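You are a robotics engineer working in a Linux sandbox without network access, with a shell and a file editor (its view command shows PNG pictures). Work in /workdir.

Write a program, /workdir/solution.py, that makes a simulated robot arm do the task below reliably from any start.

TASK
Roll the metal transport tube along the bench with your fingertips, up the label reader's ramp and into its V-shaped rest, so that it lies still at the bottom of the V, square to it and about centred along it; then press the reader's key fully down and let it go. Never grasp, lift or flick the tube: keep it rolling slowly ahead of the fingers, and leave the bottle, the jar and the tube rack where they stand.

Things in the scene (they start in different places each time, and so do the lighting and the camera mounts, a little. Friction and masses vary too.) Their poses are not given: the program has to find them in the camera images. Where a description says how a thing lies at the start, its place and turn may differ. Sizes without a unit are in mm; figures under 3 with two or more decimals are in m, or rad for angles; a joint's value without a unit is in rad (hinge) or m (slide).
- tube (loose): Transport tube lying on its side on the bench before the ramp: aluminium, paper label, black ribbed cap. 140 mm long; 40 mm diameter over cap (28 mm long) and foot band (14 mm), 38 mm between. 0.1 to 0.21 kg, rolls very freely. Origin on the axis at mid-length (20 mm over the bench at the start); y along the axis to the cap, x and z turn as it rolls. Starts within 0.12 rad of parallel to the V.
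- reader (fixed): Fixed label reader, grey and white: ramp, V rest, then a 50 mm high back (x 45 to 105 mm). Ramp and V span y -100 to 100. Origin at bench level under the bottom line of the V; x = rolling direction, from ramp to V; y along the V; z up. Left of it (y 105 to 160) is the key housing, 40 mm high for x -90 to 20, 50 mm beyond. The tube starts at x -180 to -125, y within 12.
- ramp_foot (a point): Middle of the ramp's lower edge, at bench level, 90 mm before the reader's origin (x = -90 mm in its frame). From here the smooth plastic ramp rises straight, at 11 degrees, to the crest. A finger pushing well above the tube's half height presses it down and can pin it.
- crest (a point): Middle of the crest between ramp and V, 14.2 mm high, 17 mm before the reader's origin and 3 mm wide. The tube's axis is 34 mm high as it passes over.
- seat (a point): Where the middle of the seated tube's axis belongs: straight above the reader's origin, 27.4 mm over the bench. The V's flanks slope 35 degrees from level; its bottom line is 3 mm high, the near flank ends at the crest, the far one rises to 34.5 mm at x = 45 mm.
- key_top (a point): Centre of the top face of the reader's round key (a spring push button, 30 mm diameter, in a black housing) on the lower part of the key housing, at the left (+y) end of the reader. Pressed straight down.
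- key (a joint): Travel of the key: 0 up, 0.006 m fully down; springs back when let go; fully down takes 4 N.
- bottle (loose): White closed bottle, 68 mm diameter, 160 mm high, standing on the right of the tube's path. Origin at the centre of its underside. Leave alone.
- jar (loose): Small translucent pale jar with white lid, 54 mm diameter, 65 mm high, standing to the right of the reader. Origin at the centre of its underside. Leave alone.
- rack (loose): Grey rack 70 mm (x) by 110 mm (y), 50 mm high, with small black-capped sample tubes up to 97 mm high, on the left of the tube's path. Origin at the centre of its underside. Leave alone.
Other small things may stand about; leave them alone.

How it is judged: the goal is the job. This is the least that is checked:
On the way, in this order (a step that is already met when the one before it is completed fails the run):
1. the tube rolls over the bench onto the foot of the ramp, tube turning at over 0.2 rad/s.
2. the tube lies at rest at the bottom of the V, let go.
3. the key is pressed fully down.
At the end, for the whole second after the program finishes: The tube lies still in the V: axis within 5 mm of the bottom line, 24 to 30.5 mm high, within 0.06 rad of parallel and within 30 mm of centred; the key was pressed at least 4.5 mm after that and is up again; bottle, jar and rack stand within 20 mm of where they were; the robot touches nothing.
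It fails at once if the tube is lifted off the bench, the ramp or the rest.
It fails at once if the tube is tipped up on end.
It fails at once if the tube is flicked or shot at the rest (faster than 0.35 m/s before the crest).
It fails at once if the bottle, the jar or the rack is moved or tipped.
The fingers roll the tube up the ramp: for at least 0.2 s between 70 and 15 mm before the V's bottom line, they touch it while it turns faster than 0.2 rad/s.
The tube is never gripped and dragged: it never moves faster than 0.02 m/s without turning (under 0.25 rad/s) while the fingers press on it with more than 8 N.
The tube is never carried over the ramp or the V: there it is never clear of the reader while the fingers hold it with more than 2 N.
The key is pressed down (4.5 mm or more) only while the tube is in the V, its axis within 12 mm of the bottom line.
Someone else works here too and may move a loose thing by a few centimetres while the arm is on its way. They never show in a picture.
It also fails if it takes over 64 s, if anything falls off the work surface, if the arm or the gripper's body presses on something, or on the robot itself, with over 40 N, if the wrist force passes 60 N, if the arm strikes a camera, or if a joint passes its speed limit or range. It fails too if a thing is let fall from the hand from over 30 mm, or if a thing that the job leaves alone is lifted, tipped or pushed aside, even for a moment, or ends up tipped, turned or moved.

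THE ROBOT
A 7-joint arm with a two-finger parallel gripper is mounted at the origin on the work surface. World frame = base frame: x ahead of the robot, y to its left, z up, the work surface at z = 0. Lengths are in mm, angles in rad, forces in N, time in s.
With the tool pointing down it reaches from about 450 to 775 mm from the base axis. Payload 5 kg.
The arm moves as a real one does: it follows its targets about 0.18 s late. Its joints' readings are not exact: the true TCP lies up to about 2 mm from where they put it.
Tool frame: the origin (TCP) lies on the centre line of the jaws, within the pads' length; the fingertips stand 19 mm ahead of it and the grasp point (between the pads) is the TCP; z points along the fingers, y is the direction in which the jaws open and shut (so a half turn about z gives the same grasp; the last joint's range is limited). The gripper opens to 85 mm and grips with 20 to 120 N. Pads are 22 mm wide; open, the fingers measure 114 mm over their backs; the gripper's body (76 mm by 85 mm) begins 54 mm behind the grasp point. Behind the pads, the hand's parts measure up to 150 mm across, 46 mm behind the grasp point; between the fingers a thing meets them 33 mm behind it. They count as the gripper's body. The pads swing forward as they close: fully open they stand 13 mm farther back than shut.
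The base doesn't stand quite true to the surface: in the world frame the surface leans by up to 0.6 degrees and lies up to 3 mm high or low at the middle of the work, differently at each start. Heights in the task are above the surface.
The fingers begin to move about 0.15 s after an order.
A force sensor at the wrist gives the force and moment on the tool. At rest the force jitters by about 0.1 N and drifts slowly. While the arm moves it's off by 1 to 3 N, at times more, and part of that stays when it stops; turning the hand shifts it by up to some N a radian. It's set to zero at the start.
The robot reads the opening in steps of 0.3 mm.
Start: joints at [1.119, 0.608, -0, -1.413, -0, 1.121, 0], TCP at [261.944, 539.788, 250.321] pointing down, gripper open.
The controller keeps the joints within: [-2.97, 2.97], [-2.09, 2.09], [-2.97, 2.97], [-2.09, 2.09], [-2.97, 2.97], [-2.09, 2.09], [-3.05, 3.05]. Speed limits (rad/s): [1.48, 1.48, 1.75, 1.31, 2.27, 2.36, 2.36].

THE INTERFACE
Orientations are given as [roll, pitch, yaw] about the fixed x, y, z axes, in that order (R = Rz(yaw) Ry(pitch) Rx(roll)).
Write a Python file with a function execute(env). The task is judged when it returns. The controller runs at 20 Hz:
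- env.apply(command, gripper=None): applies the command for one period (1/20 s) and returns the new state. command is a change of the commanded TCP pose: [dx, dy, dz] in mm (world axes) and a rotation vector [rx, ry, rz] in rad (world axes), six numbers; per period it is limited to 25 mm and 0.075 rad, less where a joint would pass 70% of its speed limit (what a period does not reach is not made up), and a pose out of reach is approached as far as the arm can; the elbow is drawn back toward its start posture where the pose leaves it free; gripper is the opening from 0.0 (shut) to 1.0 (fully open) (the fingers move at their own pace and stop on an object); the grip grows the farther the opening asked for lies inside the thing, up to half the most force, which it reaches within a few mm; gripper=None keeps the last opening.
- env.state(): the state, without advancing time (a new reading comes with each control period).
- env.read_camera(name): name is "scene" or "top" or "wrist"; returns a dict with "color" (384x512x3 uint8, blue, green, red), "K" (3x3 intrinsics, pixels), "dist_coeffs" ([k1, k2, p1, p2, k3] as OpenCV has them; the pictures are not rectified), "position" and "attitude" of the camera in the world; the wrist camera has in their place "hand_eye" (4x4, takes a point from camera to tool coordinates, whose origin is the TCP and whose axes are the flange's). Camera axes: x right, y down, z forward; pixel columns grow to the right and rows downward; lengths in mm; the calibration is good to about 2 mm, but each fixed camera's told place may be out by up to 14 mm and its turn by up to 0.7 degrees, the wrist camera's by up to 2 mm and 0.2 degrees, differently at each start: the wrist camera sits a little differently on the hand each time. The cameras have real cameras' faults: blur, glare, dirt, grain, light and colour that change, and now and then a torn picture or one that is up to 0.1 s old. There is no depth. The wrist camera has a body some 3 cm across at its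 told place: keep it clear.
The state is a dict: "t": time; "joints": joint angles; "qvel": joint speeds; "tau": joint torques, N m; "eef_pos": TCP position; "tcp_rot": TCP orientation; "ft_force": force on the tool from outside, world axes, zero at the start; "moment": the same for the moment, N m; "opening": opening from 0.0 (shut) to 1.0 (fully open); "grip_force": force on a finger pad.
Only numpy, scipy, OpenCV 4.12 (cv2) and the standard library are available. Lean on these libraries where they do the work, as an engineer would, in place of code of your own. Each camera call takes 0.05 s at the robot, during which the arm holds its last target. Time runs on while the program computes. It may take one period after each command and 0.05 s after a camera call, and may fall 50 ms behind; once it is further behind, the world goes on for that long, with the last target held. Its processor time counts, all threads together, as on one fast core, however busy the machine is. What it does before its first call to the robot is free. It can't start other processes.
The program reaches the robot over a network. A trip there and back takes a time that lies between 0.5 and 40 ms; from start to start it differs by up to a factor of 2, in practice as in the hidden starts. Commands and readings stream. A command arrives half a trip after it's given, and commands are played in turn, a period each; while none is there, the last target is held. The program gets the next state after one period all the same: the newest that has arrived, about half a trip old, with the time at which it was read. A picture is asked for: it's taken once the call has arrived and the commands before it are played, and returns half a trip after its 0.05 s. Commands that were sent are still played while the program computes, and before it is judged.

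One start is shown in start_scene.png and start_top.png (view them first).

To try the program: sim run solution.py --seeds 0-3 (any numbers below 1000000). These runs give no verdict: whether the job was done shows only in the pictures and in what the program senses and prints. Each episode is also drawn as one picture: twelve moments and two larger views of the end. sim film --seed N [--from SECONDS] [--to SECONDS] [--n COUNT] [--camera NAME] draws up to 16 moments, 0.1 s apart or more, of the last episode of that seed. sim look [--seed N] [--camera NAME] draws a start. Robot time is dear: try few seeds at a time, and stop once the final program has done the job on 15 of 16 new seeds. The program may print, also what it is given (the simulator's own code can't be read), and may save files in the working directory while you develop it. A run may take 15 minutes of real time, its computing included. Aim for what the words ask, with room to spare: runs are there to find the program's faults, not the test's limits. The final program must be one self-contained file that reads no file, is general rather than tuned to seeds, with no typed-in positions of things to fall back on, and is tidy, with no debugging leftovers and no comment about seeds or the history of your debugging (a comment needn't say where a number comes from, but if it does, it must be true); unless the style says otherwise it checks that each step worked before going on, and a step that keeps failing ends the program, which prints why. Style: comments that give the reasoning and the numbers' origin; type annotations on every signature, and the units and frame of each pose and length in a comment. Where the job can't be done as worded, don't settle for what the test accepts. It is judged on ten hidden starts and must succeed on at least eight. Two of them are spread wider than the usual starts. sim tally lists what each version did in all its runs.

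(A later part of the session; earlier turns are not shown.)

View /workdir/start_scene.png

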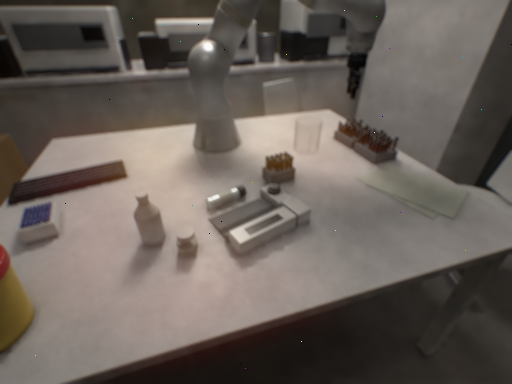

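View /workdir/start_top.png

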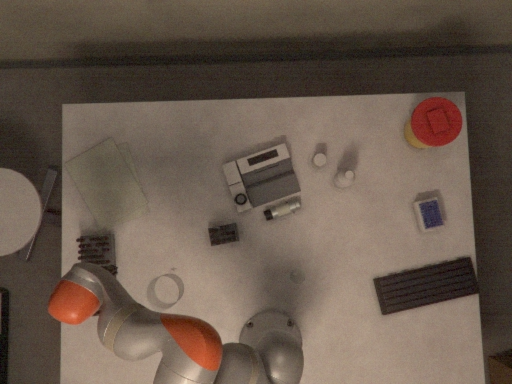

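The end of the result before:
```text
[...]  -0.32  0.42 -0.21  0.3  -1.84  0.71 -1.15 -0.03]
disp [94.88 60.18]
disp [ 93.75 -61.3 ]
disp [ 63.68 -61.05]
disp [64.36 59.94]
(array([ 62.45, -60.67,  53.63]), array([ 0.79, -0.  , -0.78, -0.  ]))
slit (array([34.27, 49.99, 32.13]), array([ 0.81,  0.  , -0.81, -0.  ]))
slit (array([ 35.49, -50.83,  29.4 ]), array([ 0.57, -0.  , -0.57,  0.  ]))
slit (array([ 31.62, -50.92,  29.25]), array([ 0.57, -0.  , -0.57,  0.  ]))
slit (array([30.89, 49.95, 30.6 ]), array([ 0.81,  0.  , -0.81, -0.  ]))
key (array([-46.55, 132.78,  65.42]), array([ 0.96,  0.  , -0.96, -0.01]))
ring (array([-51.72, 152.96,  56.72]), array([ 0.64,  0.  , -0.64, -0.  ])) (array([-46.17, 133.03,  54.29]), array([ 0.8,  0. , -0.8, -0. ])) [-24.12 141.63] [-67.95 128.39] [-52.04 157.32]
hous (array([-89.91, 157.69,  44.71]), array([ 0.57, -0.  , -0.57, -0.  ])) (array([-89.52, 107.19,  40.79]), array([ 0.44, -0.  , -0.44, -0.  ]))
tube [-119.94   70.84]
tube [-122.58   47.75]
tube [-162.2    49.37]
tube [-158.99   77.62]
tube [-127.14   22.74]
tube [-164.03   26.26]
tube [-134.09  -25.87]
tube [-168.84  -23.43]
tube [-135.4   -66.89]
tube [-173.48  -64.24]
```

```bash
cd /workdir; cat > vis.py <<'E'
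import cv2, numpy as np
from dataclasses import dataclass
from scipy.optimize import least_squares
from scipy.spatial.transform import Rotation

def rigid(position, rotation):
    pose=np.eye(4); pose[:3,:3]=rotation.as_matrix(); pose[:3,3]=position; return pose
def planar(x,y,z,yaw): return rigid([x,y,z],Rotation.from_euler('z',yaw))
def carry(pose,points): return np.asarray(points,float)@pose[:3,:3].T+pose[:3,3]

class View:
    def __init__(s,shot,state):
        if 'hand_eye' in shot: s.pose=rigid(state['eef_pos'],Rotation.from_euler('xyz',state['tcp_rot']))@shot['hand_eye']
        else: s.pose=rigid(shot['position'],Rotation.from_euler('xyz',shot['attitude']))
        s.K=np.asarray(shot['K'],float)
        grey=cv2.cvtColor(shot['color'],cv2.COLOR_BGR2GRAY)
        s.color=cv2.undistort(shot['color'],s.K,np.asarray(shot['dist_coeffs']))
        grey=cv2.undistort(cv2.medianBlur(grey,3),s.K,np.asarray(shot['dist_coeffs']))
        s.grey=grey.astype(np.float32)
        s.image=np.log(s.grey+10)
    def matrix(s,frame): return s.K@(np.linalg.inv(s.pose)@frame)[:3]
    def project(s,frame,points):
        m=s.matrix(frame); h=points@m[:,:3].T+m[:,3]; return h[...,:2]/h[...,2:]
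    def sample(s,px,img=None):
        return cv2.remap(s.image if img is None else img,px.astype(np.float32),None,cv2.INTER_LINEAR,borderMode=cv2.BORDER_REPLICATE)
    def plan(s,frame,xr,yr,z,step):
        grid=np.array([[step,0,xr[0]],[0,step,yr[0]],[0,0,z],[0,0,1]])
        size=(int((xr[1]-xr[0])/step)+1,int((yr[1]-yr[0])/step)+1)
        return cv2.warpPerspective(s.image,s.matrix(frame)@grid,size,flags=cv2.INTER_LINEAR|cv2.WARP_INVERSE_MAP,borderMode=cv2.BORDER_REPLICATE)

def reader_shade(x,y):
    shade=np.full(x.shape,np.nan,np.float32)
    box=lambda x0,x1,y0,y1:(x>=x0)&(x<=x1)&(y>=y0)&(y<=y1)
    shade[box(-105,105,-100,160)]=0.9
    shade[box(-90,45,-100,100)]=0.5
    shade[box(45,105,-100,100)|box(-90,105,105,160)]=1
    shade[box(64,94,-60,60)]=0
    r=np.hypot(x+46,y-132.5)
    shade[r<23]=0.1; shade[r<15]=0.4
    return shade

def match(plan,xr,yr,step,shade,half,yaws):
    n=int(half/step); u,v=np.meshgrid(np.arange(-n,n+1)*step,np.arange(-n,n+1)*step)
    best=(-1,)
    for yaw in yaws:
        c,s=np.cos(yaw),np.sin(yaw)
        t=shade(c*u+s*v,-s*u+c*v); m=np.isfinite(t)
        sc=cv2.matchTemplate(plan,np.nan_to_num(t),cv2.TM_CCOEFF_NORMED,mask=m.astype(np.float32))
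        _,top,_,(i,j)=cv2.minMaxLoc(np.nan_to_num(sc,posinf=0,neginf=0))
        if top>best[0]: best=(top,xr[0]+(i+n)*step,yr[0]+(j+n)*step,yaw)
    return best
E
cat > t1.py <<'E'
from vis import *
import pickle,time
np.set_printoptions(precision=3,suppress=True)
for i in range(4):
    d=pickle.load(open(f'data/a{i}.pkl','rb'))
    for k in (0,2):
        v=View(d[k],d[k]['state']); t=time.time()
        xr,yr=(250,1100),(-550,550)
        print(i,k,np.array(match(v.plan(np.eye(4),xr,yr,45,4),xr,yr,4,reader_shade,195,np.arange(-1,1.01,.05))),time.time()-t)
E
python3 t1.py
```

```text
0 0 [  0.856 686.    -18.     -0.35 ] 0.8073217868804932
0 2 [  0.788 678.    -22.     -0.35 ] 1.320448398590088
1 0 [  0.82 614.   246.     0.3 ] 1.2100908756256104
1 2 [  0.706 626.    226.      0.25 ] 1.1212263107299805
2 0 [  0.857 726.     22.     -0.3  ] 0.6025068759918213
2 2 [  0.868 706.     14.     -0.3  ] 0.615628719329834
3 0 [  0.822 626.    -82.      0.05 ] 0.9825332164764404
3 2 [  0.71 622.   -70.     0.05] 0.6543862819671631
```

```bash
cd /workdir; cat >> vis.py <<'E'

def segment(a,b,toward,n):
    a,b=np.array(a,float),np.array(b,float)
    p=a+np.linspace(.08,.92,n)[:,None]*(b-a)
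    return np.stack([p,p+(b-a)/np.linalg.norm(b-a),p+toward],1)

def outline(m=(64,94,60,50.5)):
    x0,x1,w,z=m
    return np.concatenate([
      segment([x0,-w,z],[x0,w,z],[-1,0,0],24),segment([x1,-w,z],[x1,w,z],[1,0,0],24),
      segment([x0,-w,z],[x1,-w,z],[0,-1,0],12),segment([x0,w,z],[x1,w,z],[0,1,0],12),
      segment([-90,-100,0],[-90,85,0],[-1,0,0],40),
      segment([-90,-100,0],[-18.5,-100,14.2],[0,-1,0],16),
      segment([0,-100,3],[45,-100,34.5],[0,-1,0],10),
      segment([45,-100,34.5],[45,80,34.5],[1,0,0],0),
      ])

def edges(v,frame,o,reach):
    px=v.project(frame,o); p=px[:,0]; t=px[:,1]-p; t/=np.linalg.norm(t,axis=1)[:,None]
    n=t[:,::-1]*[1,-1]; n*=np.sign(((px[:,2]-p)*n).sum(1))[:,None]
    s=np.arange(-reach,reach+.1,.25)
    prof=sum(v.sample(p[:,None]+s[None,:,None]*n[:,None]+k*t[:,None],v.grey) for k in (-1,0,1))/3
    from scipy.ndimage import gaussian_filter1d
    g=gaussian_filter1d(prof,3,axis=1,order=1,mode='nearest')*4
    j=g.argmax(1); q=p+s[j][:,None]*n
    ok=(g.max(1)>1.5)&(j>0)&(j<len(s)-1)&(p[:,0]>5)&(p[:,0]<506)&(p[:,1]>5)&(p[:,1]<235)
    return q,n,ok
E
cat > t2.py <<'E'
from vis import *
import pickle,time
np.set_printoptions(precision=3,suppress=True,linewidth=150)
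rows=[]
for i,p in enumerate([(678,-22,0,-.35),(626,226,0,.25),(706,14,0,-.3),(622,-70,0,.05)]):
    d=pickle.load(open(f'data/a{i}.pkl','rb')); row=[]
    o=outline()
    for k in (2,3,4):
        v=View(d[k],d[k]['state'])
        for reach in (10,5,3):
            q,n,ok=edges(v,planar(*p),o,reach)
            r=least_squares(lambda p:((v.project(planar(*p),o[ok,0])-q[ok])*n[ok]).sum(1),p,loss='cauchy',f_scale=.5,x_scale=[1,1,1,.01]);p=r.x
        res=np.full(len(o),np.nan);res[ok]=r.fun
        print(i,k,p,ok.sum(),np.array([np.nanmedian(a) if np.isfinite(a).any() else np.nan for a in np.split(res,np.cumsum([24,24,12,12,40,16]))]))
        im=v.color.copy()
        for a in q[ok]: cv2.circle(im,tuple(np.round(a).astype(int)),1,(0,0,255),-1)
        row.append(im)
    rows.append(np.hstack(row))
cv2.imwrite('m.png',np.vstack(rows))
E
python3 t2.py
```

```text
0 2 [675.269 -23.078  -2.514  -0.33 ] 127 [ 0.256  0.241  0.25  -0.012 -0.008 -0.248 -0.251]
0 3 [675.358 -23.285  -2.264  -0.334] 92 [ 0.257  0.24   0.038 -0.045 -0.252 -0.219  0.033]
0 4 [675.523 -24.385  -2.21   -0.332] 98 [-0.007    nan  0.249    nan -0.003 -0.056 -0.14 ]
1 2 [626.755 222.59   -1.921   0.285] 93 [ 0.255  0.246  0.03  -0.021    nan -1.748 -1.662]
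1 3 [626.726 222.074  -1.356   0.283] 82 [ 0.284  0.231  0.045  0.025    nan -1.703 -0.949]
1 4 [626.97  221.977  -3.084   0.283] 124 [-0.003  0.266 -0.163 -0.418  0.042 -2.126 -1.891]
2 2 [705.932  13.55   -5.021  -0.285] 138 [-0.009  0.02   0.022 -0.221  0.04  -1.664 -0.703]
2 3 [705.842  13.669  -4.711  -0.285] 125 [-0.011  0.016  0.196 -0.181  0.06  -1.859 -0.256]
2 4 [701.509  39.589  77.467  -0.289] 61 [   nan    nan    nan    nan -0.01   0.328 -0.051]
3 2 [621.13  -72.661  -5.6     0.043] 90 [ 0.034  0.005  0.037  0.007    nan -1.733 -0.184]
3 3 [621.178 -72.689  -5.56    0.039] 82 [-0.018 -0.017 -0.14  -0.015    nan    nan  0.597]
3 4 [621.918 -73.999  -6.39    0.036] 138 [-0.246 -0.007 -0.256  0.008 -0.001  0.198 -0.016]
```

```bash
cd /workdir; cat vis.py > proto.py; cat >> proto.py <<'E'

import pickle,glob
LOG={'shots':[],'states':[]}
def hand(frame,x,y,z,yaw=0.,tilt=0.):
    return frame@rigid([x,y,z],Rotation.from_euler('xyz',[np.pi,-tilt,yaw]))
class Arm:
    def __init__(s,env):
        s.env=env; s.state=env.state(); s.target=s.pose(); s.opening=.8; s.tag=''
    def pose(s): return rigid(s.state['eef_pos'],Rotation.from_euler('xyz',s.state['tcp_rot']))
    def step(s,pose):
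        rv=Rotation.from_matrix(pose[:3,:3]@s.target[:3,:3].T).as_rotvec()
        s.state=s.env.apply(np.r_[pose[:3,3]-s.target[:3,3],rv],s.opening); s.target=pose
        LOG['states'].append(dict(s.state,tag=s.tag,target=pose))
    def hold(s,t):
        f=[]
        for _ in range(round(t*20)): s.step(s.target); f.append(s.state['ft_force'])
        return np.mean(f,0)
    def move(s,pose,speed=250):
        p0=s.target; d=pose[:3,3]-p0[:3,3]; rv=Rotation.from_matrix(pose[:3,:3]@p0[:3,:3].T).as_rotvec()
        n=int(20*max(np.linalg.norm(d)/speed,np.linalg.norm(rv)/.6,.4))
        for u in np.arange(1,n+1)/n:
            a=u*u*(3-2*u); s.step(rigid(p0[:3,3]+a*d,Rotation.from_rotvec(a*rv)*Rotation.from_matrix(p0[:3,:3])))
    def look(s,name='wrist'):
        c=s.env.read_camera(name); st=s.env.state(); LOG['shots'].append(dict(c,state=st,tag=s.tag)); return View(c,st)
    def press(s,depth,force,speed):
        f0=s.hold(.3)
        for i in range(int(depth/speed*20)):
            p=s.target.copy(); p[2,3]-=speed/20; s.step(p)
            if s.state['ft_force'][2]-f0[2]>force: return s.state['eef_pos'].copy()
def fit_reader(v,p):
    o=outline()[:112]
    for reach in (10,5,3):
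        q,n,ok=edges(v,planar(*p),o,reach)
        r=least_squares(lambda p:((v.project(planar(*p),o[ok,0])-q[ok])*n[ok]).sum(1),p,loss='cauchy',f_scale=.5,x_scale=[1,1,1,.01]);p=r.x
    print('reader',p,ok.sum()); return p
def tube_shade(x,y):
    s=np.full(x.shape,np.nan,np.float32)
    s[(abs(x)<30)&(y>-70)&(y<80)]=1
    s[(abs(x)<19)&(abs(y)<70)&(abs(y)>25)]=.7
    s[(abs(x)<20)&(y>43)&(y<71)]=0
    return s
def rest(x): return np.interp(x,[-90,-18.5,-15.5,0],[0,14.2,14.2,14.2])
TILT=0.0
def run(env):
    np.set_printoptions(precision=3,suppress=True)
    a=Arm(env); I=np.eye(4)
    xr,yr=(250,1100),(-550,550)
    sc,x,y,yaw=match(a.look('top').plan(I,xr,yr,45,4),xr,yr,4,reader_shade,195,np.arange(-1,1.01,.1))
    F=planar(x,y,0,yaw)
    a.tag='A'; a.move(hand(F,-100,-10,260,0,.25)); a.hold(.5); v=a.look()
    xr=yr=(-260,260)
    sc,x,y,yaw=match(v.plan(F,xr,yr,45,3),xr,yr,3,reader_shade,195,np.arange(-.12,.13,.04))
    F=F@planar(x,y,0,yaw); p=fit_reader(v,[*F[:3,3],np.arctan2(F[1,0],F[0,0])]); F=planar(*p)
    a.tag='B'; a.move(hand(F,-170,0,170,0,.1)); a.hold(.5); v=a.look()
    LOG['F']=F
    xr,yr=(-290,0),(-140,140)
    sc,x,y,yaw=match(v.plan(F,xr,yr,22,2),xr,yr,2,tube_shade,86,np.arange(-.2,.21,.04)); print('tube',sc,x,y,yaw)
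    a.tag='C'; a.move(hand(F,x-50,y,70)); a.hold(.5); a.look()
    a.tag='touch'; a.move(hand(F,x-50,y,25),80); a.look(); t=a.press(30,2.5,6); print('touch',t,carry(np.linalg.inv(F),t))
    z0=carry(np.linalg.inv(F),t)[2]
    a.move(hand(F,x-50,y,z0+8)); a.hold(.4); a.tag='push'; a.look()
    for i,u in enumerate(np.arange(x-50,-40,1.25)):
        a.step(hand(F,u,y,z0+8+rest(u+11)))
        if i%10==9: a.look()
    a.tag='after'
    for i in range(4): a.hold(.4); a.look()
    a.tag='D'; a.move(hand(F,-70,0,130)); a.opening=0; a.hold(.5); a.look()
    a.move(hand(F,-46,132.5,110)); a.hold(.4); a.look(); a.move(hand(F,-46,132.5,92))
    a.tag='key'; t=a.press(30,8,6); print('key',carry(np.linalg.inv(F),t)); a.hold(.4)
    a.tag='E'; a.move(hand(F,-46,132.5,130)); a.hold(.3); a.look()
def execute(env):
    try: run(env)
    finally: pickle.dump(LOG,open("data/b%d.pkl"%len(glob.glob('data/b*.pkl')),"wb"))
E
sim run proto.py --seeds 2
```

```text
seed 2: ran (25.06 s, 0.08 s of it while the program computed)
  peaks (forces smoothed over 0.04 s; joint_speed as a share of its limit): {'wrist_N': 30.03, 'joint_speed': 0.62}
  printed:
    reader [705.742  14.567  -5.282  -0.287] 112
    tube 0.8108973503112793 -144 4 -0.07999999999999999
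    touch [520.871  73.415  10.415] [-193.969    4.048   15.697]
    key [-46.467 129.327  79.2  ]
seed 2 drawn, picture: /workdir/pics/film_6_2.png
1 run
```

```bash
cd /workdir; cat > show.py <<'E'
import cv2,numpy as np,pickle,sys
np.set_printoptions(precision=2,suppress=True,linewidth=150)
L=pickle.load(open(sys.argv[1],'rb')); F=L['F']; Fi=np.linalg.inv(F)
ims=[s['color'] for s in L['shots'][1:]]
ims=[cv2.resize(i,(384,288),interpolation=cv2.INTER_AREA) for i in ims]
while len(ims)%5: ims.append(ims[0]*0)
cv2.imwrite('m.png',np.vstack([np.hstack(ims[i:i+5]) for i in range(0,len(ims),5)]))
for tag,k in (('touch',1),('push',3),('after',4),('key',1)):
    S=[s for s in L['states'] if s['tag']==tag]
    if tag in('touch','key'): S=S[-22:]
    for s in S[::k]: print(tag,round(s['t'],2),Fi[:3,:3]@s['eef_pos']+Fi[:3,3],(Fi@s['target'])[:3,3],Fi[:3,:3]@s['ft_force'],Fi[:3,:3]@s['moment'],round(s['joints'][3],2))
E
python3 show.py data/b0.pkl
```

View /workdir/m.png

View /workdir/pics/film_6_2.png

```text
touch 7.6 [-194.      4.     17.09] [-194.    4.   16.] [-0.35 -0.4   0.34] [-0.    0.   -0.01] -1.74
touch 7.65 [-194.      3.99   16.79] [-194.     4.    15.7] [-0.47 -0.69  0.09] [ 0.01 -0.   -0.01] -1.74
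touch 7.7 [-194.      4.     16.49] [-194.     4.    15.4] [-0.28 -0.3  -0.29] [ 0.01  0.   -0.  ] -1.74
touch 7.75 [-194.      4.     16.19] [-194.     4.    15.1] [-0.28 -0.48 -0.43] [ 0. -0.  0.] -1.74
touch 7.8 [-194.      3.99   15.88] [-194.     4.    14.8] [-0.53 -0.42  0.4 ] [ 0.03  0.   -0.  ] -1.74
touch 7.85 [-193.97    4.05   15.7 ] [-194.     4.    14.5] [-3.85 -1.88 15.71] [0.3  0.73 0.13] -1.74
touch 7.9 [-193.94    4.09   15.58] [-194.     4.    14.9] [-6.53 -3.29 25.85] [0.43 1.27 0.21] -1.73
touch 7.95 [-193.92    4.13   15.53] [-194.      4.     15.94] [-7.71 -4.06 31.45] [0.43 1.58 0.27] -1.73
touch 8.0 [-193.94    4.11   15.6 ] [-194.      4.     17.41] [-6.42 -3.93 25.25] [0.22 1.36 0.24] -1.73
touch 8.05 [-193.99    4.04   15.84] [-194.     4.    19.1] [-2.38 -1.97  5.44] [-0.15  0.48  0.08] -1.73
touch 8.1 [-194.01    4.     16.35] [-194.      4.     20.79] [ 0.12 -0.5   0.39] [ 0. -0. -0.] -1.74
touch 8.15 [-194.01    3.99   17.35] [-194.      4.     22.26] [ 0.03 -0.76  0.01] [ 0.01 -0.   -0.  ] -1.74
touch 8.2 [-194.02    3.99   18.61] [-194.     4.    23.3] [-0.02 -0.45  0.05] [ 0.01 -0.   -0.  ] -1.74
touch 8.25 [-194.      4.     19.93] [-194.     4.    23.7] [-0.44 -0.16  0.06] [ 0. -0. -0.] -1.74
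touch 8.3 [-193.98    4.01   21.14] [-194.     4.    23.7] [-0.44 -0.02  0.19] [ 0.   -0.   -0.01] -1.74
touch 8.35 [-193.97    4.01   22.06] [-194.     4.    23.7] [-0.12 -0.24  0.22] [ 0.01 -0.   -0.  ] -1.74
touch 8.4 [-193.97    4.02   22.68] [-194.     4.    23.7] [ 0.11 -0.24  0.12] [ 0.    0.   -0.01] -1.74
touch 8.45 [-193.97    4.01   23.08] [-194.     4.    23.7] [ 0.56 -0.5  -0.11] [ 0.01 -0.    0.01] -1.74
touch 8.5 [-193.98    4.     23.32] [-194.     4.    23.7] [ 0.43 -0.52 -0.18] [0.01 0.   0.01] -1.74
touch 8.55 [-193.98    4.01   23.48] [-194.     4.    23.7] [ 0.22 -0.45 -0.23] [0.01 0.   0.  ] -1.74
touch 8.6 [-193.99    4.     23.56] [-194.     4.    23.7] [ 0.21 -0.6  -0.24] [ 0.01 -0.    0.  ] -1.74
touch 8.65 [-193.99    4.     23.62] [-194.     4.    23.7] [ 0.27 -0.57 -0.27] [ 0.01 -0.   -0.  ] -1.74
push 8.77 [-194.      4.     23.67] [-194.     4.    23.7] [ 0.03 -0.68 -0.36] [ 0.02 -0.    0.  ] -1.74
push 8.92 [-193.42    4.01   23.69] [-190.25    4.     23.7 ] [-0.09 -0.64 -0.37] [0.01 0.02 0.01] -1.74
push 9.07 [-190.71    4.     23.7 ] [-186.5    4.    23.7] [-0.19 -0.59 -0.13] [ 0.    0.   -0.01] -1.73
push 9.22 [-187.21    4.01   23.7 ] [-182.75    4.     23.7 ] [-0.01 -0.5  -0.78] [ 0.01  0.   -0.  ] -1.72
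push 9.43 [-182.93    4.     23.69] [-179.     4.    23.7] [-0.41 -0.28  0.33] [ 0.01  0.01 -0.  ] -1.71
push 9.57 [-179.63    4.01   23.7 ] [-175.25    4.     23.7 ] [-0.2  -0.97 -0.11] [ 0.   -0.01 -0.01] -1.7
push 9.72 [-175.99    4.01   23.69] [-171.5    4.    23.7] [ 0.21 -0.65 -0.03] [ 0. -0. -0.] -1.69
push 9.93 [-171.36    4.     23.7 ] [-167.75    4.     23.7 ] [-0.33 -1.   -0.53] [ 0.01 -0.   -0.  ] -1.67
push 10.08 [-168.3    4.    23.7] [-164.     4.    23.7] [-0.48 -0.4   0.  ] [ 0.01  0.04 -0.01] -1.66
push 10.23 [-164.73    4.01   23.7 ] [-160.25    4.     23.7 ] [-0.43 -1.02  0.05] [ 0.01 -0.   -0.01] -1.65
push 10.45 [-159.6    4.    23.7] [-156.5    4.    23.7] [-0.08 -0.43 -0.11] [ 0.   -0.01  0.  ] -1.64
push 10.6 [-156.86    4.     23.69] [-152.75    4.     23.7 ] [-0.44 -0.55 -0.12] [ 0.01  0.01 -0.  ] -1.63
push 10.75 [-153.43    4.01   23.7 ] [-149.     4.    23.7] [ 0.1  -0.17 -0.29] [ 0. -0. -0.] -1.62
push 10.9 [-149.76    4.01   23.69] [-145.25    4.     23.7 ] [-0.04 -0.64  0.6 ] [ 0.01 -0.    0.01] -1.61
push 11.12 [-145.37    4.     23.69] [-141.5    4.    23.7] [-0.9  -0.29  0.34] [ 0.  0. -0.] -1.59
push 11.27 [-142.12    4.     23.69] [-137.75    4.     23.7 ] [-0.31 -0.21  0.02] [ 0.  0. -0.] -1.58
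push 11.42 [-138.48    4.     23.7 ] [-134.     4.    23.7] [-0.02 -0.22  0.37] [ 0.01 -0.   -0.  ] -1.57
push 11.63 [-133.76    4.     23.7 ] [-130.25    4.     23.7 ] [-0.57 -0.08 -0.35] [ 0.01  0.01 -0.01] -1.56
push 11.78 [-130.77    4.01   23.7 ] [-126.5    4.    23.7] [ 0.1  -0.44  0.6 ] [0.   0.01 0.  ] -1.55
push 11.93 [-127.24    4.     23.69] [-122.75    4.     23.7 ] [-0.4  -0.37  0.73] [-0.02  0.05 -0.02] -1.53
push 12.14 [-122.26    3.99   23.69] [-119.     4.    23.7] [-0.42 -0.18 -0.43] [-0.01  0.04 -0.02] -1.52
push 12.29 [-119.42    3.99   23.69] [-115.25    4.     23.7 ] [-0.28 -0.68  0.04] [-0.02  0.06 -0.01] -1.51
push 12.44 [-116.      4.     23.68] [-111.5    4.    23.7] [-0.59 -0.43  0.46] [-0.01  0.15 -0.03] -1.5
push 12.59 [-112.31    4.     23.68] [-107.75    4.     23.7 ] [-1.1  -1.06 -0.19] [-0.01  0.15 -0.03] -1.48
push 12.8 [-107.98    3.99   23.69] [-104.     4.    23.7] [-1.23 -0.07  0.48] [-0.02  0.16 -0.03] -1.47
push 12.95 [-104.7     4.     23.69] [-100.25    4.     23.85] [-0.59 -0.75  0.55] [-0.01  0.15 -0.04] -1.46
push 13.1 [-101.06    4.     23.88] [-96.5    4.    24.59] [-0.7  -0.22  0.49] [-0.01  0.15 -0.03] -1.45
push 13.32 [-96.31   3.97  24.64] [-92.75   4.    25.34] [-0.98  0.01  0.4 ] [-0.03  0.15 -0.04] -1.43
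push 13.47 [-93.34   4.01  25.22] [-89.     4.    26.08] [-1.26 -0.5   0.48] [-0.01  0.15 -0.03] -1.42
push 13.62 [-89.77   4.    25.92] [-85.25   4.    26.82] [-0.59 -0.57  0.63] [-0.02  0.15 -0.03] -1.41
push 13.83 [-84.65   4.    26.94] [-81.5    4.    27.57] [-0.44 -0.71  0.47] [-0.01  0.12 -0.02] -1.39
push 13.98 [-81.93   4.    27.48] [-77.75   4.    28.31] [-1.12 -0.08  0.09] [-0.01  0.15 -0.04] -1.38
push 14.13 [-78.48   4.    28.17] [-74.     4.    29.06] [-0.75  0.05  0.73] [-0.02  0.15 -0.03] -1.37
push 14.28 [-74.81   4.    28.89] [-70.25   4.    29.8 ] [-1.23 -0.33  0.1 ] [-0.01  0.14 -0.03] -1.36
push 14.5 [-70.43   3.99  29.76] [-66.5    4.    30.55] [-1.01 -0.72  0.27] [-0.02  0.16 -0.04] -1.34
push 14.65 [-67.18   4.    30.41] [-62.75   4.    31.29] [-0.99 -0.1   0.74] [-0.02  0.15 -0.03] -1.33
push 14.8 [-63.54   4.01  31.13] [-59.     4.    32.04] [-1.62 -0.63  0.17] [-0.02  0.14 -0.04] -1.31
push 15.02 [-58.81   3.99  32.07] [-55.25   4.    32.78] [-1.57 -0.64  0.49] [-0.02  0.15 -0.04] -1.3
push 15.17 [-55.83   4.01  32.66] [-51.5    4.    33.53] [-1.81 -0.34  0.27] [-0.01  0.14 -0.05] -1.29
push 15.32 [-52.27   4.    33.37] [-47.75   4.    34.27] [-1.54 -0.19  0.98] [-0.02  0.16 -0.04] -1.27
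push 15.53 [-47.25   3.99  34.36] [-44.     4.    35.02] [-0.48 -0.66  0.15] [ 0.    0.   -0.01] -1.25
push 15.68 [-44.4    4.01  34.93] [-40.25   4.    35.76] [-0.1   0.16 -0.02] [ 0.01  0.01 -0.  ] -1.24
after 15.72 [-43.3    4.    35.16] [-40.25   4.    35.76] [-0.05 -0.45  0.14] [ 0.01  0.   -0.01] -1.24
after 15.93 [-40.72   3.99  35.66] [-40.25   4.    35.76] [-0.33  0.07  0.43] [ 0.   -0.01 -0.01] -1.23
after 16.18 [-40.29   4.    35.75] [-40.25   4.    35.76] [-0.47 -0.25  0.37] [-0.   -0.   -0.01] -1.23
after 16.38 [-40.25   3.99  35.77] [-40.25   4.    35.76] [-0.61 -0.18  0.47] [-0.   -0.   -0.01] -1.23
after 16.65 [-40.25   3.99  35.76] [-40.25   4.    35.76] [-0.49 -0.18  0.39] [ 0.   -0.01  0.  ] -1.23
after 16.85 [-40.25   4.    35.76] [-40.25   4.    35.76] [-0.37 -0.2   0.42] [-0.   -0.01 -0.  ] -1.23
after 17.12 [-40.25   4.    35.76] [-40.25   4.    35.76] [-0.38 -0.06  0.33] [ 0.   -0.   -0.01] -1.23
after 17.32 [-40.25   4.    35.76] [-40.25   4.    35.76] [-0.5  -0.2   0.28] [ 0.01  0.   -0.  ] -1.23
key 21.95 [-46.5  129.29  82.86] [-46.  132.5  81.2] [-0.34 -1.11  2.3 ] [-0.03  0.15  0.01] -1.03
key 22.0 [-46.49 129.29  82.57] [-46.  132.5  80.9] [-0.3  -1.08  2.46] [-0.03  0.17  0.  ] -1.03
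key 22.05 [-46.49 129.29  82.28] [-46.  132.5  80.6] [-0.31 -1.2   2.6 ] [-0.03  0.17  0.01] -1.03
key 22.1 [-46.5  129.3   81.98] [-46.  132.5  80.3] [-0.58 -1.    2.83] [-0.04  0.18  0.01] -1.03
key 22.15 [-46.5  129.3   81.69] [-46.  132.5  80. ] [-0.93 -0.75  3.37] [-0.04  0.19  0.01] -1.03
key 22.2 [-46.5  129.3   81.39] [-46.  132.5  79.7] [-1.16 -0.55  3.3 ] [-0.05  0.2  -0.  ] -1.03
key 22.25 [-46.5  129.3   81.09] [-46.  132.5  79.4] [-1.   -0.85  3.29] [-0.05  0.21  0.01] -1.03
key 22.3 [-46.5 129.3  80.8] [-46.  132.5  79.1] [-0.92 -0.51  3.49] [-0.05  0.22  0.  ] -1.03
key 22.35 [-46.5 129.3  80.5] [-46.  132.5  78.8] [-1.04 -0.64  3.45] [-0.05  0.22  0.01] -1.03
key 22.4 [-46.49 129.31  80.22] [-46.  132.5  78.5] [-0.96 -1.07  3.79] [-0.05  0.24  0.01] -1.03
key 22.45 [-46.49 129.3   79.92] [-46.  132.5  78.2] [-1.29 -1.08  3.75] [-0.05  0.24  0.  ] -1.03
key 22.5 [-46.49 129.3   79.62] [-46.  132.5  77.9] [-1.4  -1.32  3.59] [-0.05  0.25  0.  ] -1.03
key 22.55 [-46.49 129.31  79.34] [-46.  132.5  77.6] [-1.69 -1.48  6.97] [-0.1   0.39  0.  ] -1.03
key 22.6 [-46.47 129.33  79.2 ] [-46.  132.5  77.3] [-3.65 -2.77 12.34] [-0.33  0.79  0.01] -1.03
key 22.65 [-46.45 129.34  79.08] [-46.  132.5  77.3] [-5.25 -3.44 17.2 ] [-0.51  1.11 -0.  ] -1.03
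key 22.7 [-46.43 129.35  78.98] [-46.  132.5  77.3] [-6.39 -4.03 21.2 ] [-0.66  1.38  0.  ] -1.03
key 22.75 [-46.41 129.35  78.93] [-46.  132.5  77.3] [-7.24 -4.5  23.46] [-0.76  1.57  0.  ] -1.03
key 22.8 [-46.4  129.36  78.89] [-46.  132.5  77.3] [-7.83 -4.99 24.92] [-0.83  1.69  0.  ] -1.03
key 22.85 [-46.4  129.36  78.87] [-46.  132.5  77.3] [-8.09 -5.01 25.74] [-0.88  1.76  0.  ] -1.03
key 22.9 [-46.4  129.36  78.85] [-46.  132.5  77.3] [-8.42 -5.09 26.37] [-0.9   1.81 -0.  ] -1.03
key 22.95 [-46.39 129.36  78.85] [-46.  132.5  77.3] [-8.34 -4.91 26.68] [-0.92  1.83  0.  ] -1.03
key 23.0 [-46.39 129.36  78.84] [-46.  132.5  77.3] [-8.64 -5.26 27.02] [-0.93  1.86  0.01] -1.03
```

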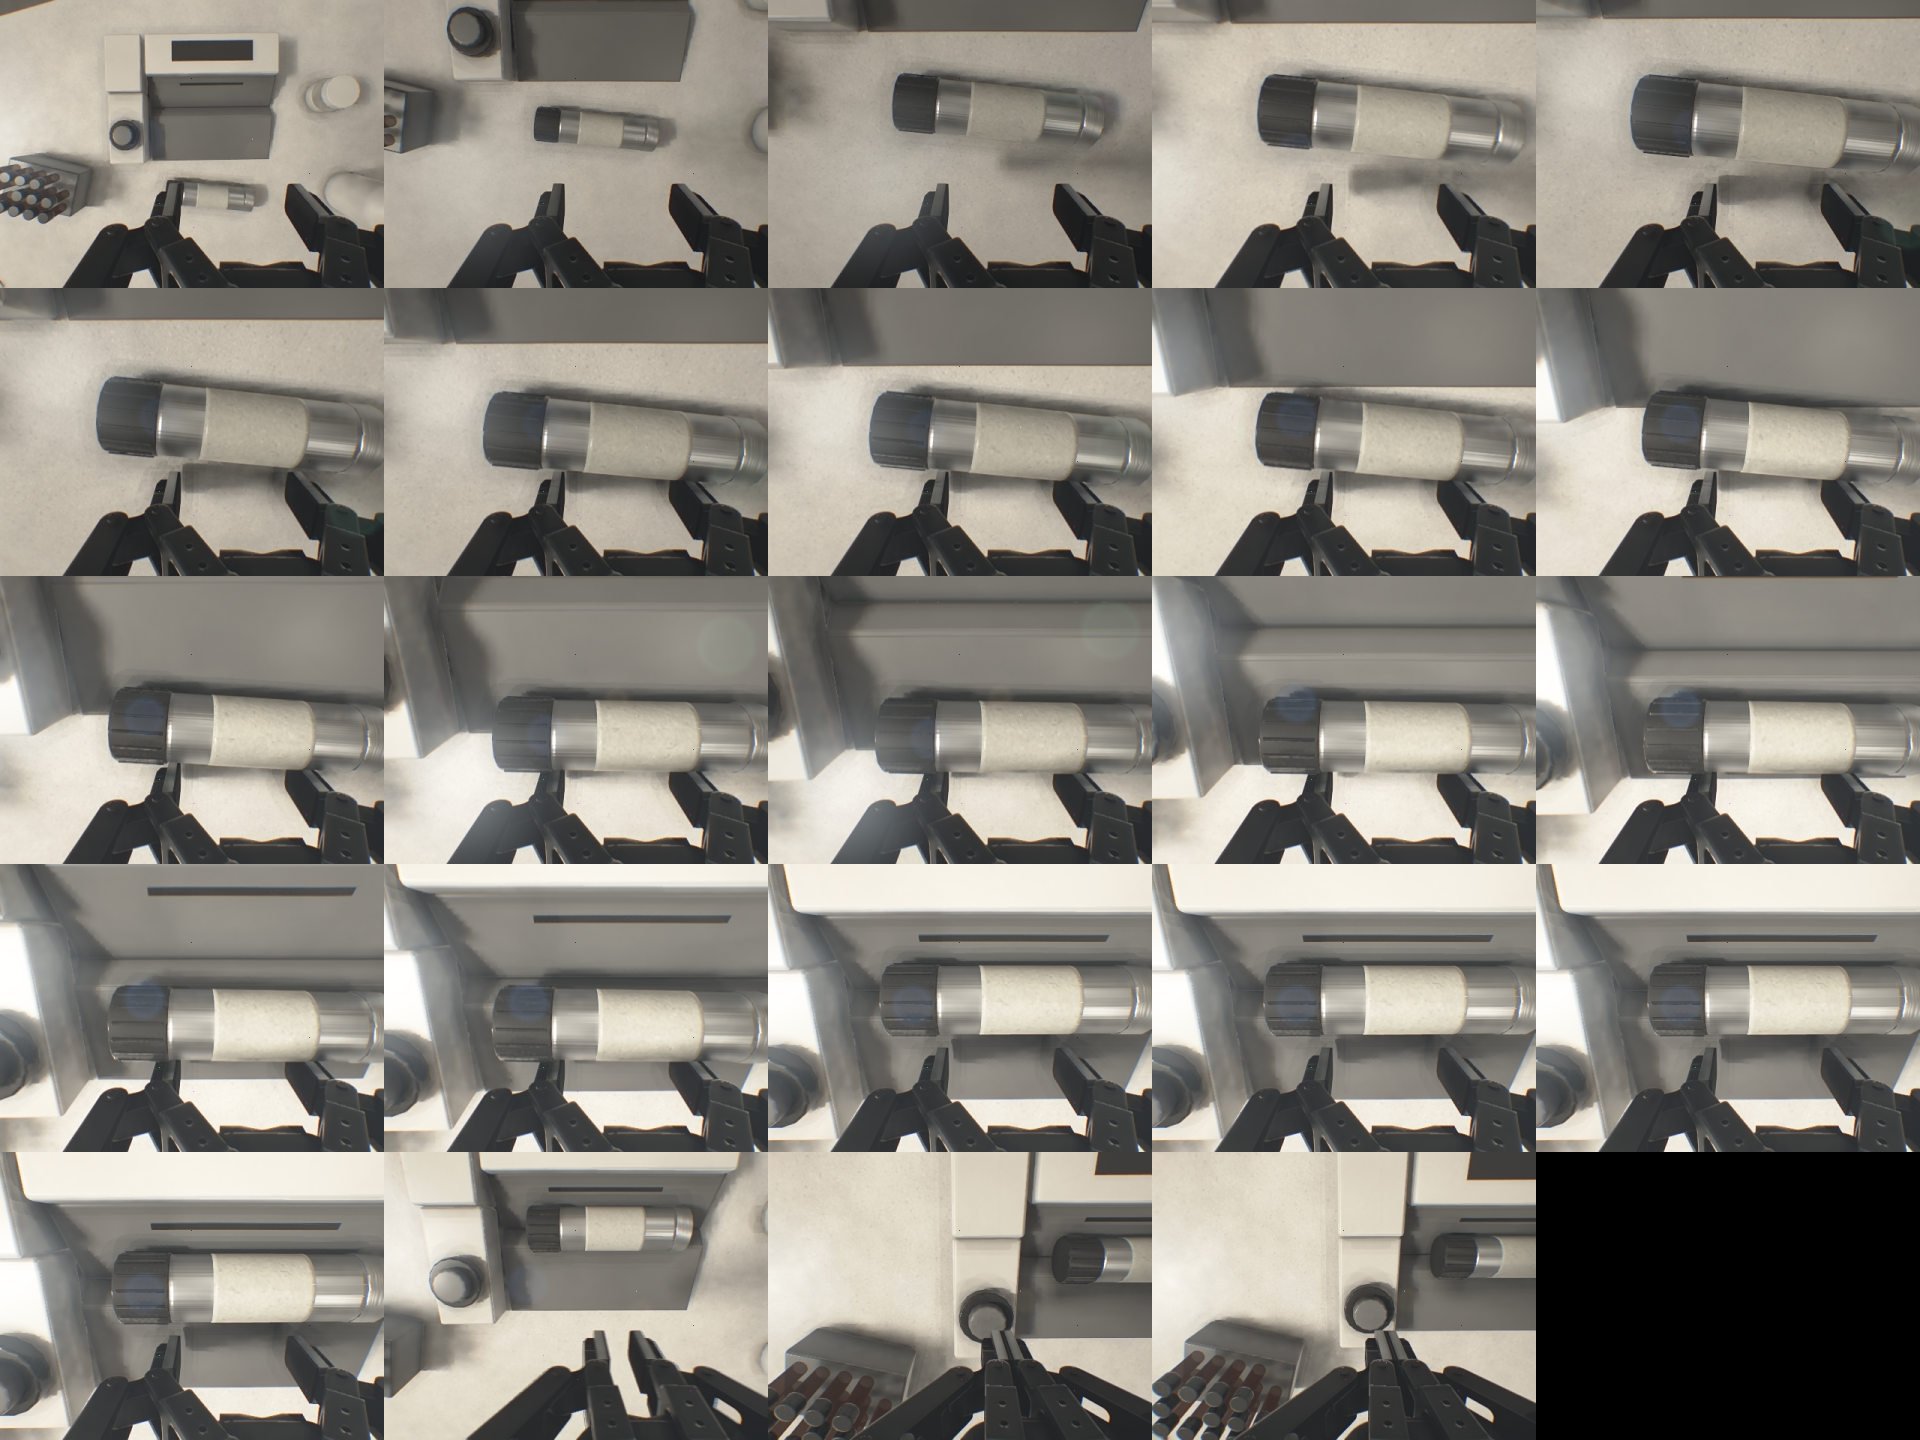

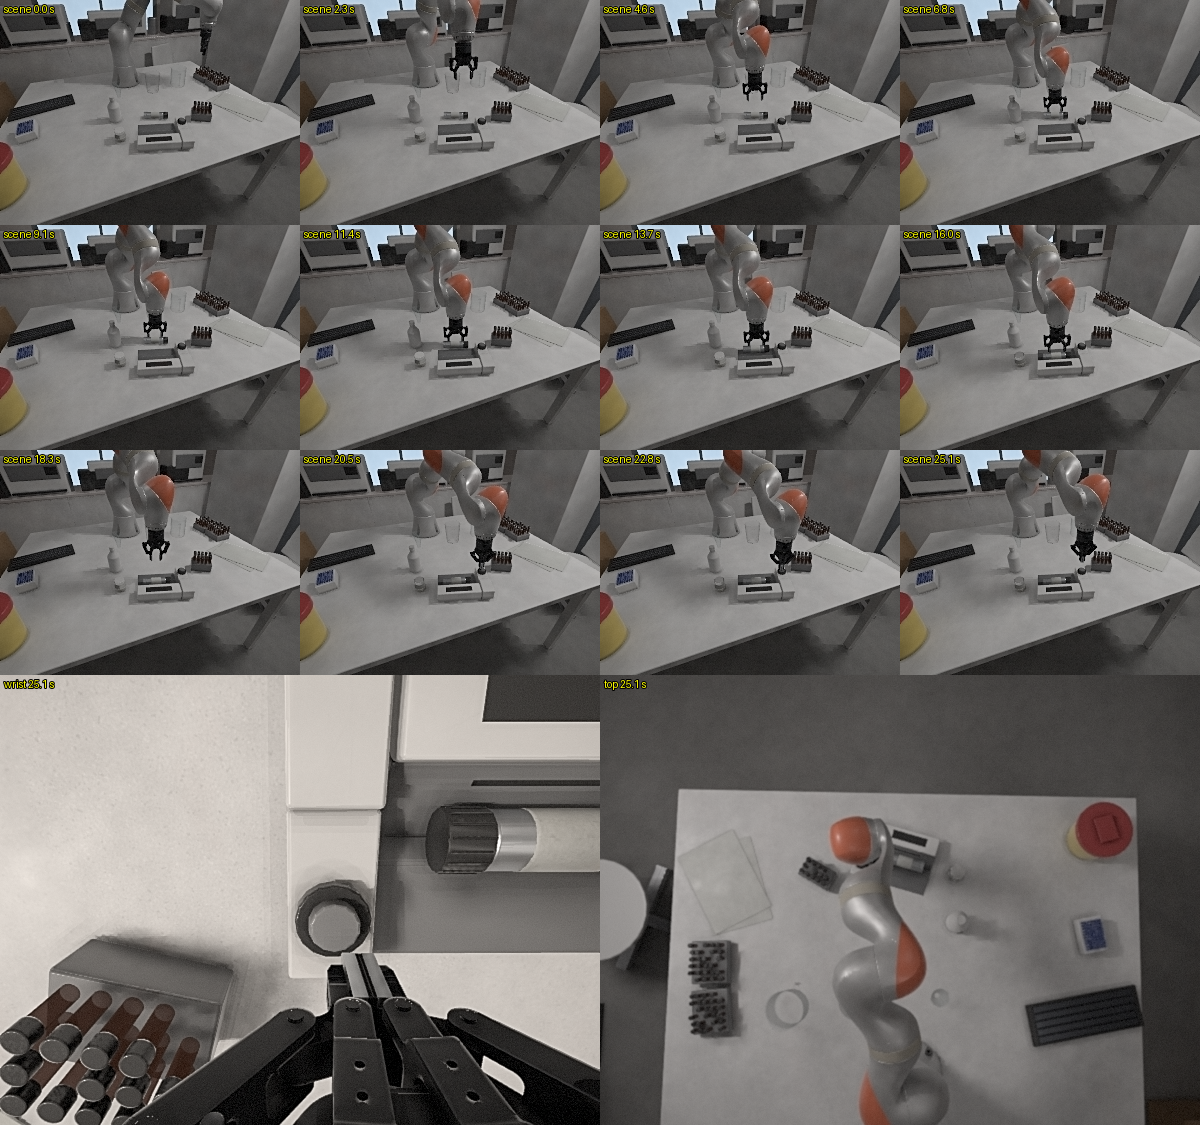

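```bash
cd /workdir; cat > tube.py <<'E'
from vis import *
from scipy.optimize import minimize
def axis_height(x):
    return np.interp(x,[-92,-22.3,-18.5,-15.5,-10,-4,0,25],[20,33.8,34.2,34.2,33.4,30.2,27.4,44.9])
def tube_frame(x,y,yaw):
    s=60*np.sin(yaw); zl,zr=axis_height(x-s),axis_height(x+s)
    return rigid([x,y,(zl+zr)/2],Rotation.from_euler('xz',[(zl-zr)/120,yaw]))
def unwrap(v,T,ys,ang,img=None):
    Y,A=np.meshgrid(ys,ang); r=np.where((Y>42)|(Y<-56),20,19)
    return v.sample(v.project(T,np.stack([r*np.sin(A),Y,r*np.cos(A)],-1)),img)
def tube_outline(eye):
    """edges x points x (point, point outside)"""
    mid=np.arctan2(eye[0],eye[2]); half=np.arccos(19.5/np.hypot(eye[0],eye[2]))
    n=12; out=[]
    def at(r,y,a): 
        r,y,a=np.broadcast_arrays(r,y,a); return np.stack([r*np.sin(a),y,r*np.cos(a)],-1)
    d=1
    for y0,y1,r in (44,68,20),(26,40,19),(-22,22,19),(-54,-28,19),(-68,-58,20):
        for s in (-1,1):
            y=np.linspace(y0,y1,n); out.append([at(r-d,y,mid+s*half),at(r+d,y,mid+s*half)])
    a=mid+np.linspace(-.85,.85,n)*half
    for y,s,r in (70,1,20),(42,-1,20),(25,1,19),(-25,-1,19),(-70,-1,20):
        out.append([at(r,y-s*d,a),at(r,y+s*d,a)])
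    return np.array(out)
DARK=np.array([1,1,0,0,0,0,0,0,0,0,1,1,0,0,0],bool)
def fit_tube(v,F,p):
    p=np.array(p,float)
    eye=carry(np.linalg.inv(F@tube_frame(*p)),v.pose[:3,3]); o=tube_outline(eye)
    def steps(p):
        px=v.project(F@tube_frame(*p),o)
        val=v.sample(px.reshape(-1,px.shape[2],2)).reshape(px.shape[:3])
        seen=((px>2)&(px<[509,381])).all((1,3))
        c=((val[:,1]-val[:,0])*seen).mean(1)
        return np.where(DARK,c,abs(c))
    cost=lambda p:-np.tanh(steps(p)/.3).sum()
    starts=[p+[dx+55*np.sin(a),dy,a] for dx in (-3,-1.5,0,1.5,3) for dy in(-2,0,2) for a in np.arange(-.16,.161,.02)]
    p=min(starts,key=cost)
    r=minimize(cost,p,method='Nelder-Mead',options=dict(initial_simplex=p+np.vstack([np.zeros(3),np.diag([1,1,.015])]),xatol=.01,fatol=.005))
    return r.x,-r.fun,steps(r.x)
def tube_shade(x,y):
    s=np.full(x.shape,np.nan,np.float32)
    s[(abs(x)<28)&(y>25)&(y<78)]=1
    s[(abs(x)<19)&(abs(y)<25)]=1
    s[(abs(x)<20)&(y>42)&(y<70)]=0
    return s
def draw(v,F,p):
    T=F@tube_frame(*p); o=tube_outline(carry(np.linalg.inv(T),v.pose[:3,3])).mean(1); im=v.color.copy()
    for q in v.project(T,o).reshape(-1,2): cv2.circle(im,tuple(np.round(q).astype(int)),1,(0,0,255),-1)
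    return im
def sheet(ims,n=4,name='m.png'):
    ims=list(ims)
    while len(ims)%n: ims.append(ims[0]*0)
    cv2.imwrite(name,np.vstack([np.hstack(ims[i:i+n]) for i in range(0,len(ims),n)]))
E
cat > t3.py <<'E'
from tube import *
import pickle,time
np.set_printoptions(precision=3,suppress=True,linewidth=170)
L=pickle.load(open('data/b0.pkl','rb')); F=L['F']@planar(0,0,4,0); ims=[]; un=[]
p=np.array([-144,4,-.08])
for s in L['shots'][2:-2]:
    v=View(s,s['state']); h=carry(np.linalg.inv(F),s['state']['eef_pos'])
    if s['tag']=='push': p[0]=max(p[0],h[0]+31)
    if s['tag'] in('after','D'): p[0]=0
    t=time.time(); p,sc,st=fit_tube(v,F,p); print(s['tag'],h,p,round(sc,2),round(time.time()-t,2)); ims.append(draw(v,F,p))
    if s['tag']=='push': un.append(unwrap(v,F@tube_frame(*p),np.arange(-75,75,.4),np.arange(-.9,1.5,.02),v.grey))
sheet(ims[::2]); 
un=[np.clip(128+8*(u-cv2.GaussianBlur(u,(0,0),4)),0,255).astype(np.uint8) for u in un]; sheet(un,2,'m2.png')
E
python3 t3.py
```

View /workdir/m.png

View /workdir/m2.png

```text
B [-169.888   -0.001  166.1  ] [-146.751    3.343   -0.1  ] 7.59 0.2
C [-193.954    3.991   66.155] [-146.892    2.863   -0.097] 6.99 0.2
touch [-193.976    3.992   28.127] [-145.172    1.097   -0.075] 7.94 0.25
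push [-193.992    3.998   19.658] [-147.034    2.71    -0.111] 8.26 0.13
push [-185.794    4.007   19.691] [-145.664    2.851   -0.11 ] 9.08 0.21
push [-173.312    4.003   19.693] [-140.865    2.494   -0.112] 9.15 0.2
push [-160.623    4.01    19.695] [-128.239    1.783   -0.114] 8.65 0.19
push [-148.114    4.007   19.695] [-115.995    0.474   -0.094] 7.55 0.19
push [-135.617    4.004   19.691] [-102.794   -1.243   -0.104] 7.55 0.19
push [-123.332    4.      19.69 ] [-92.826  -1.406  -0.078] 8.18 0.21
push [-110.873    3.997   19.682] [-87.346  -1.276  -0.188] 6.54 0.24
push [-98.175   4.003  20.317] [-72.413  -1.807  -0.215] 5.33 0.23
push [-85.671   4.004  22.737] [-59.455  -2.351  -0.224] 5.0 0.18
push [-73.17    4.004  25.222] [-40.699  -2.603  -0.095] 5.93 0.23
push [-60.664   4.004  27.704] [-37.061  -2.803  -0.189] 5.85 0.16
push [-48.346   4.009  30.149] [-9.687 -3.033 -0.045] 5.1 0.21
after [-40.304   4.     31.75 ] [ 1.194 -3.425 -0.002] 8.71 0.25
after [-40.249   3.994  31.76 ] [ 1.329 -3.636  0.032] 8.41 0.2
after [-40.251   3.999  31.76 ] [ 0.995 -3.463  0.004] 8.55 0.19
after [-40.249   3.997  31.762] [ 0.973 -3.459  0.003] 8.56 0.17
D [-69.927   0.012 125.851] [ 0.002 -2.115  0.003] 6.79 0.2
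```

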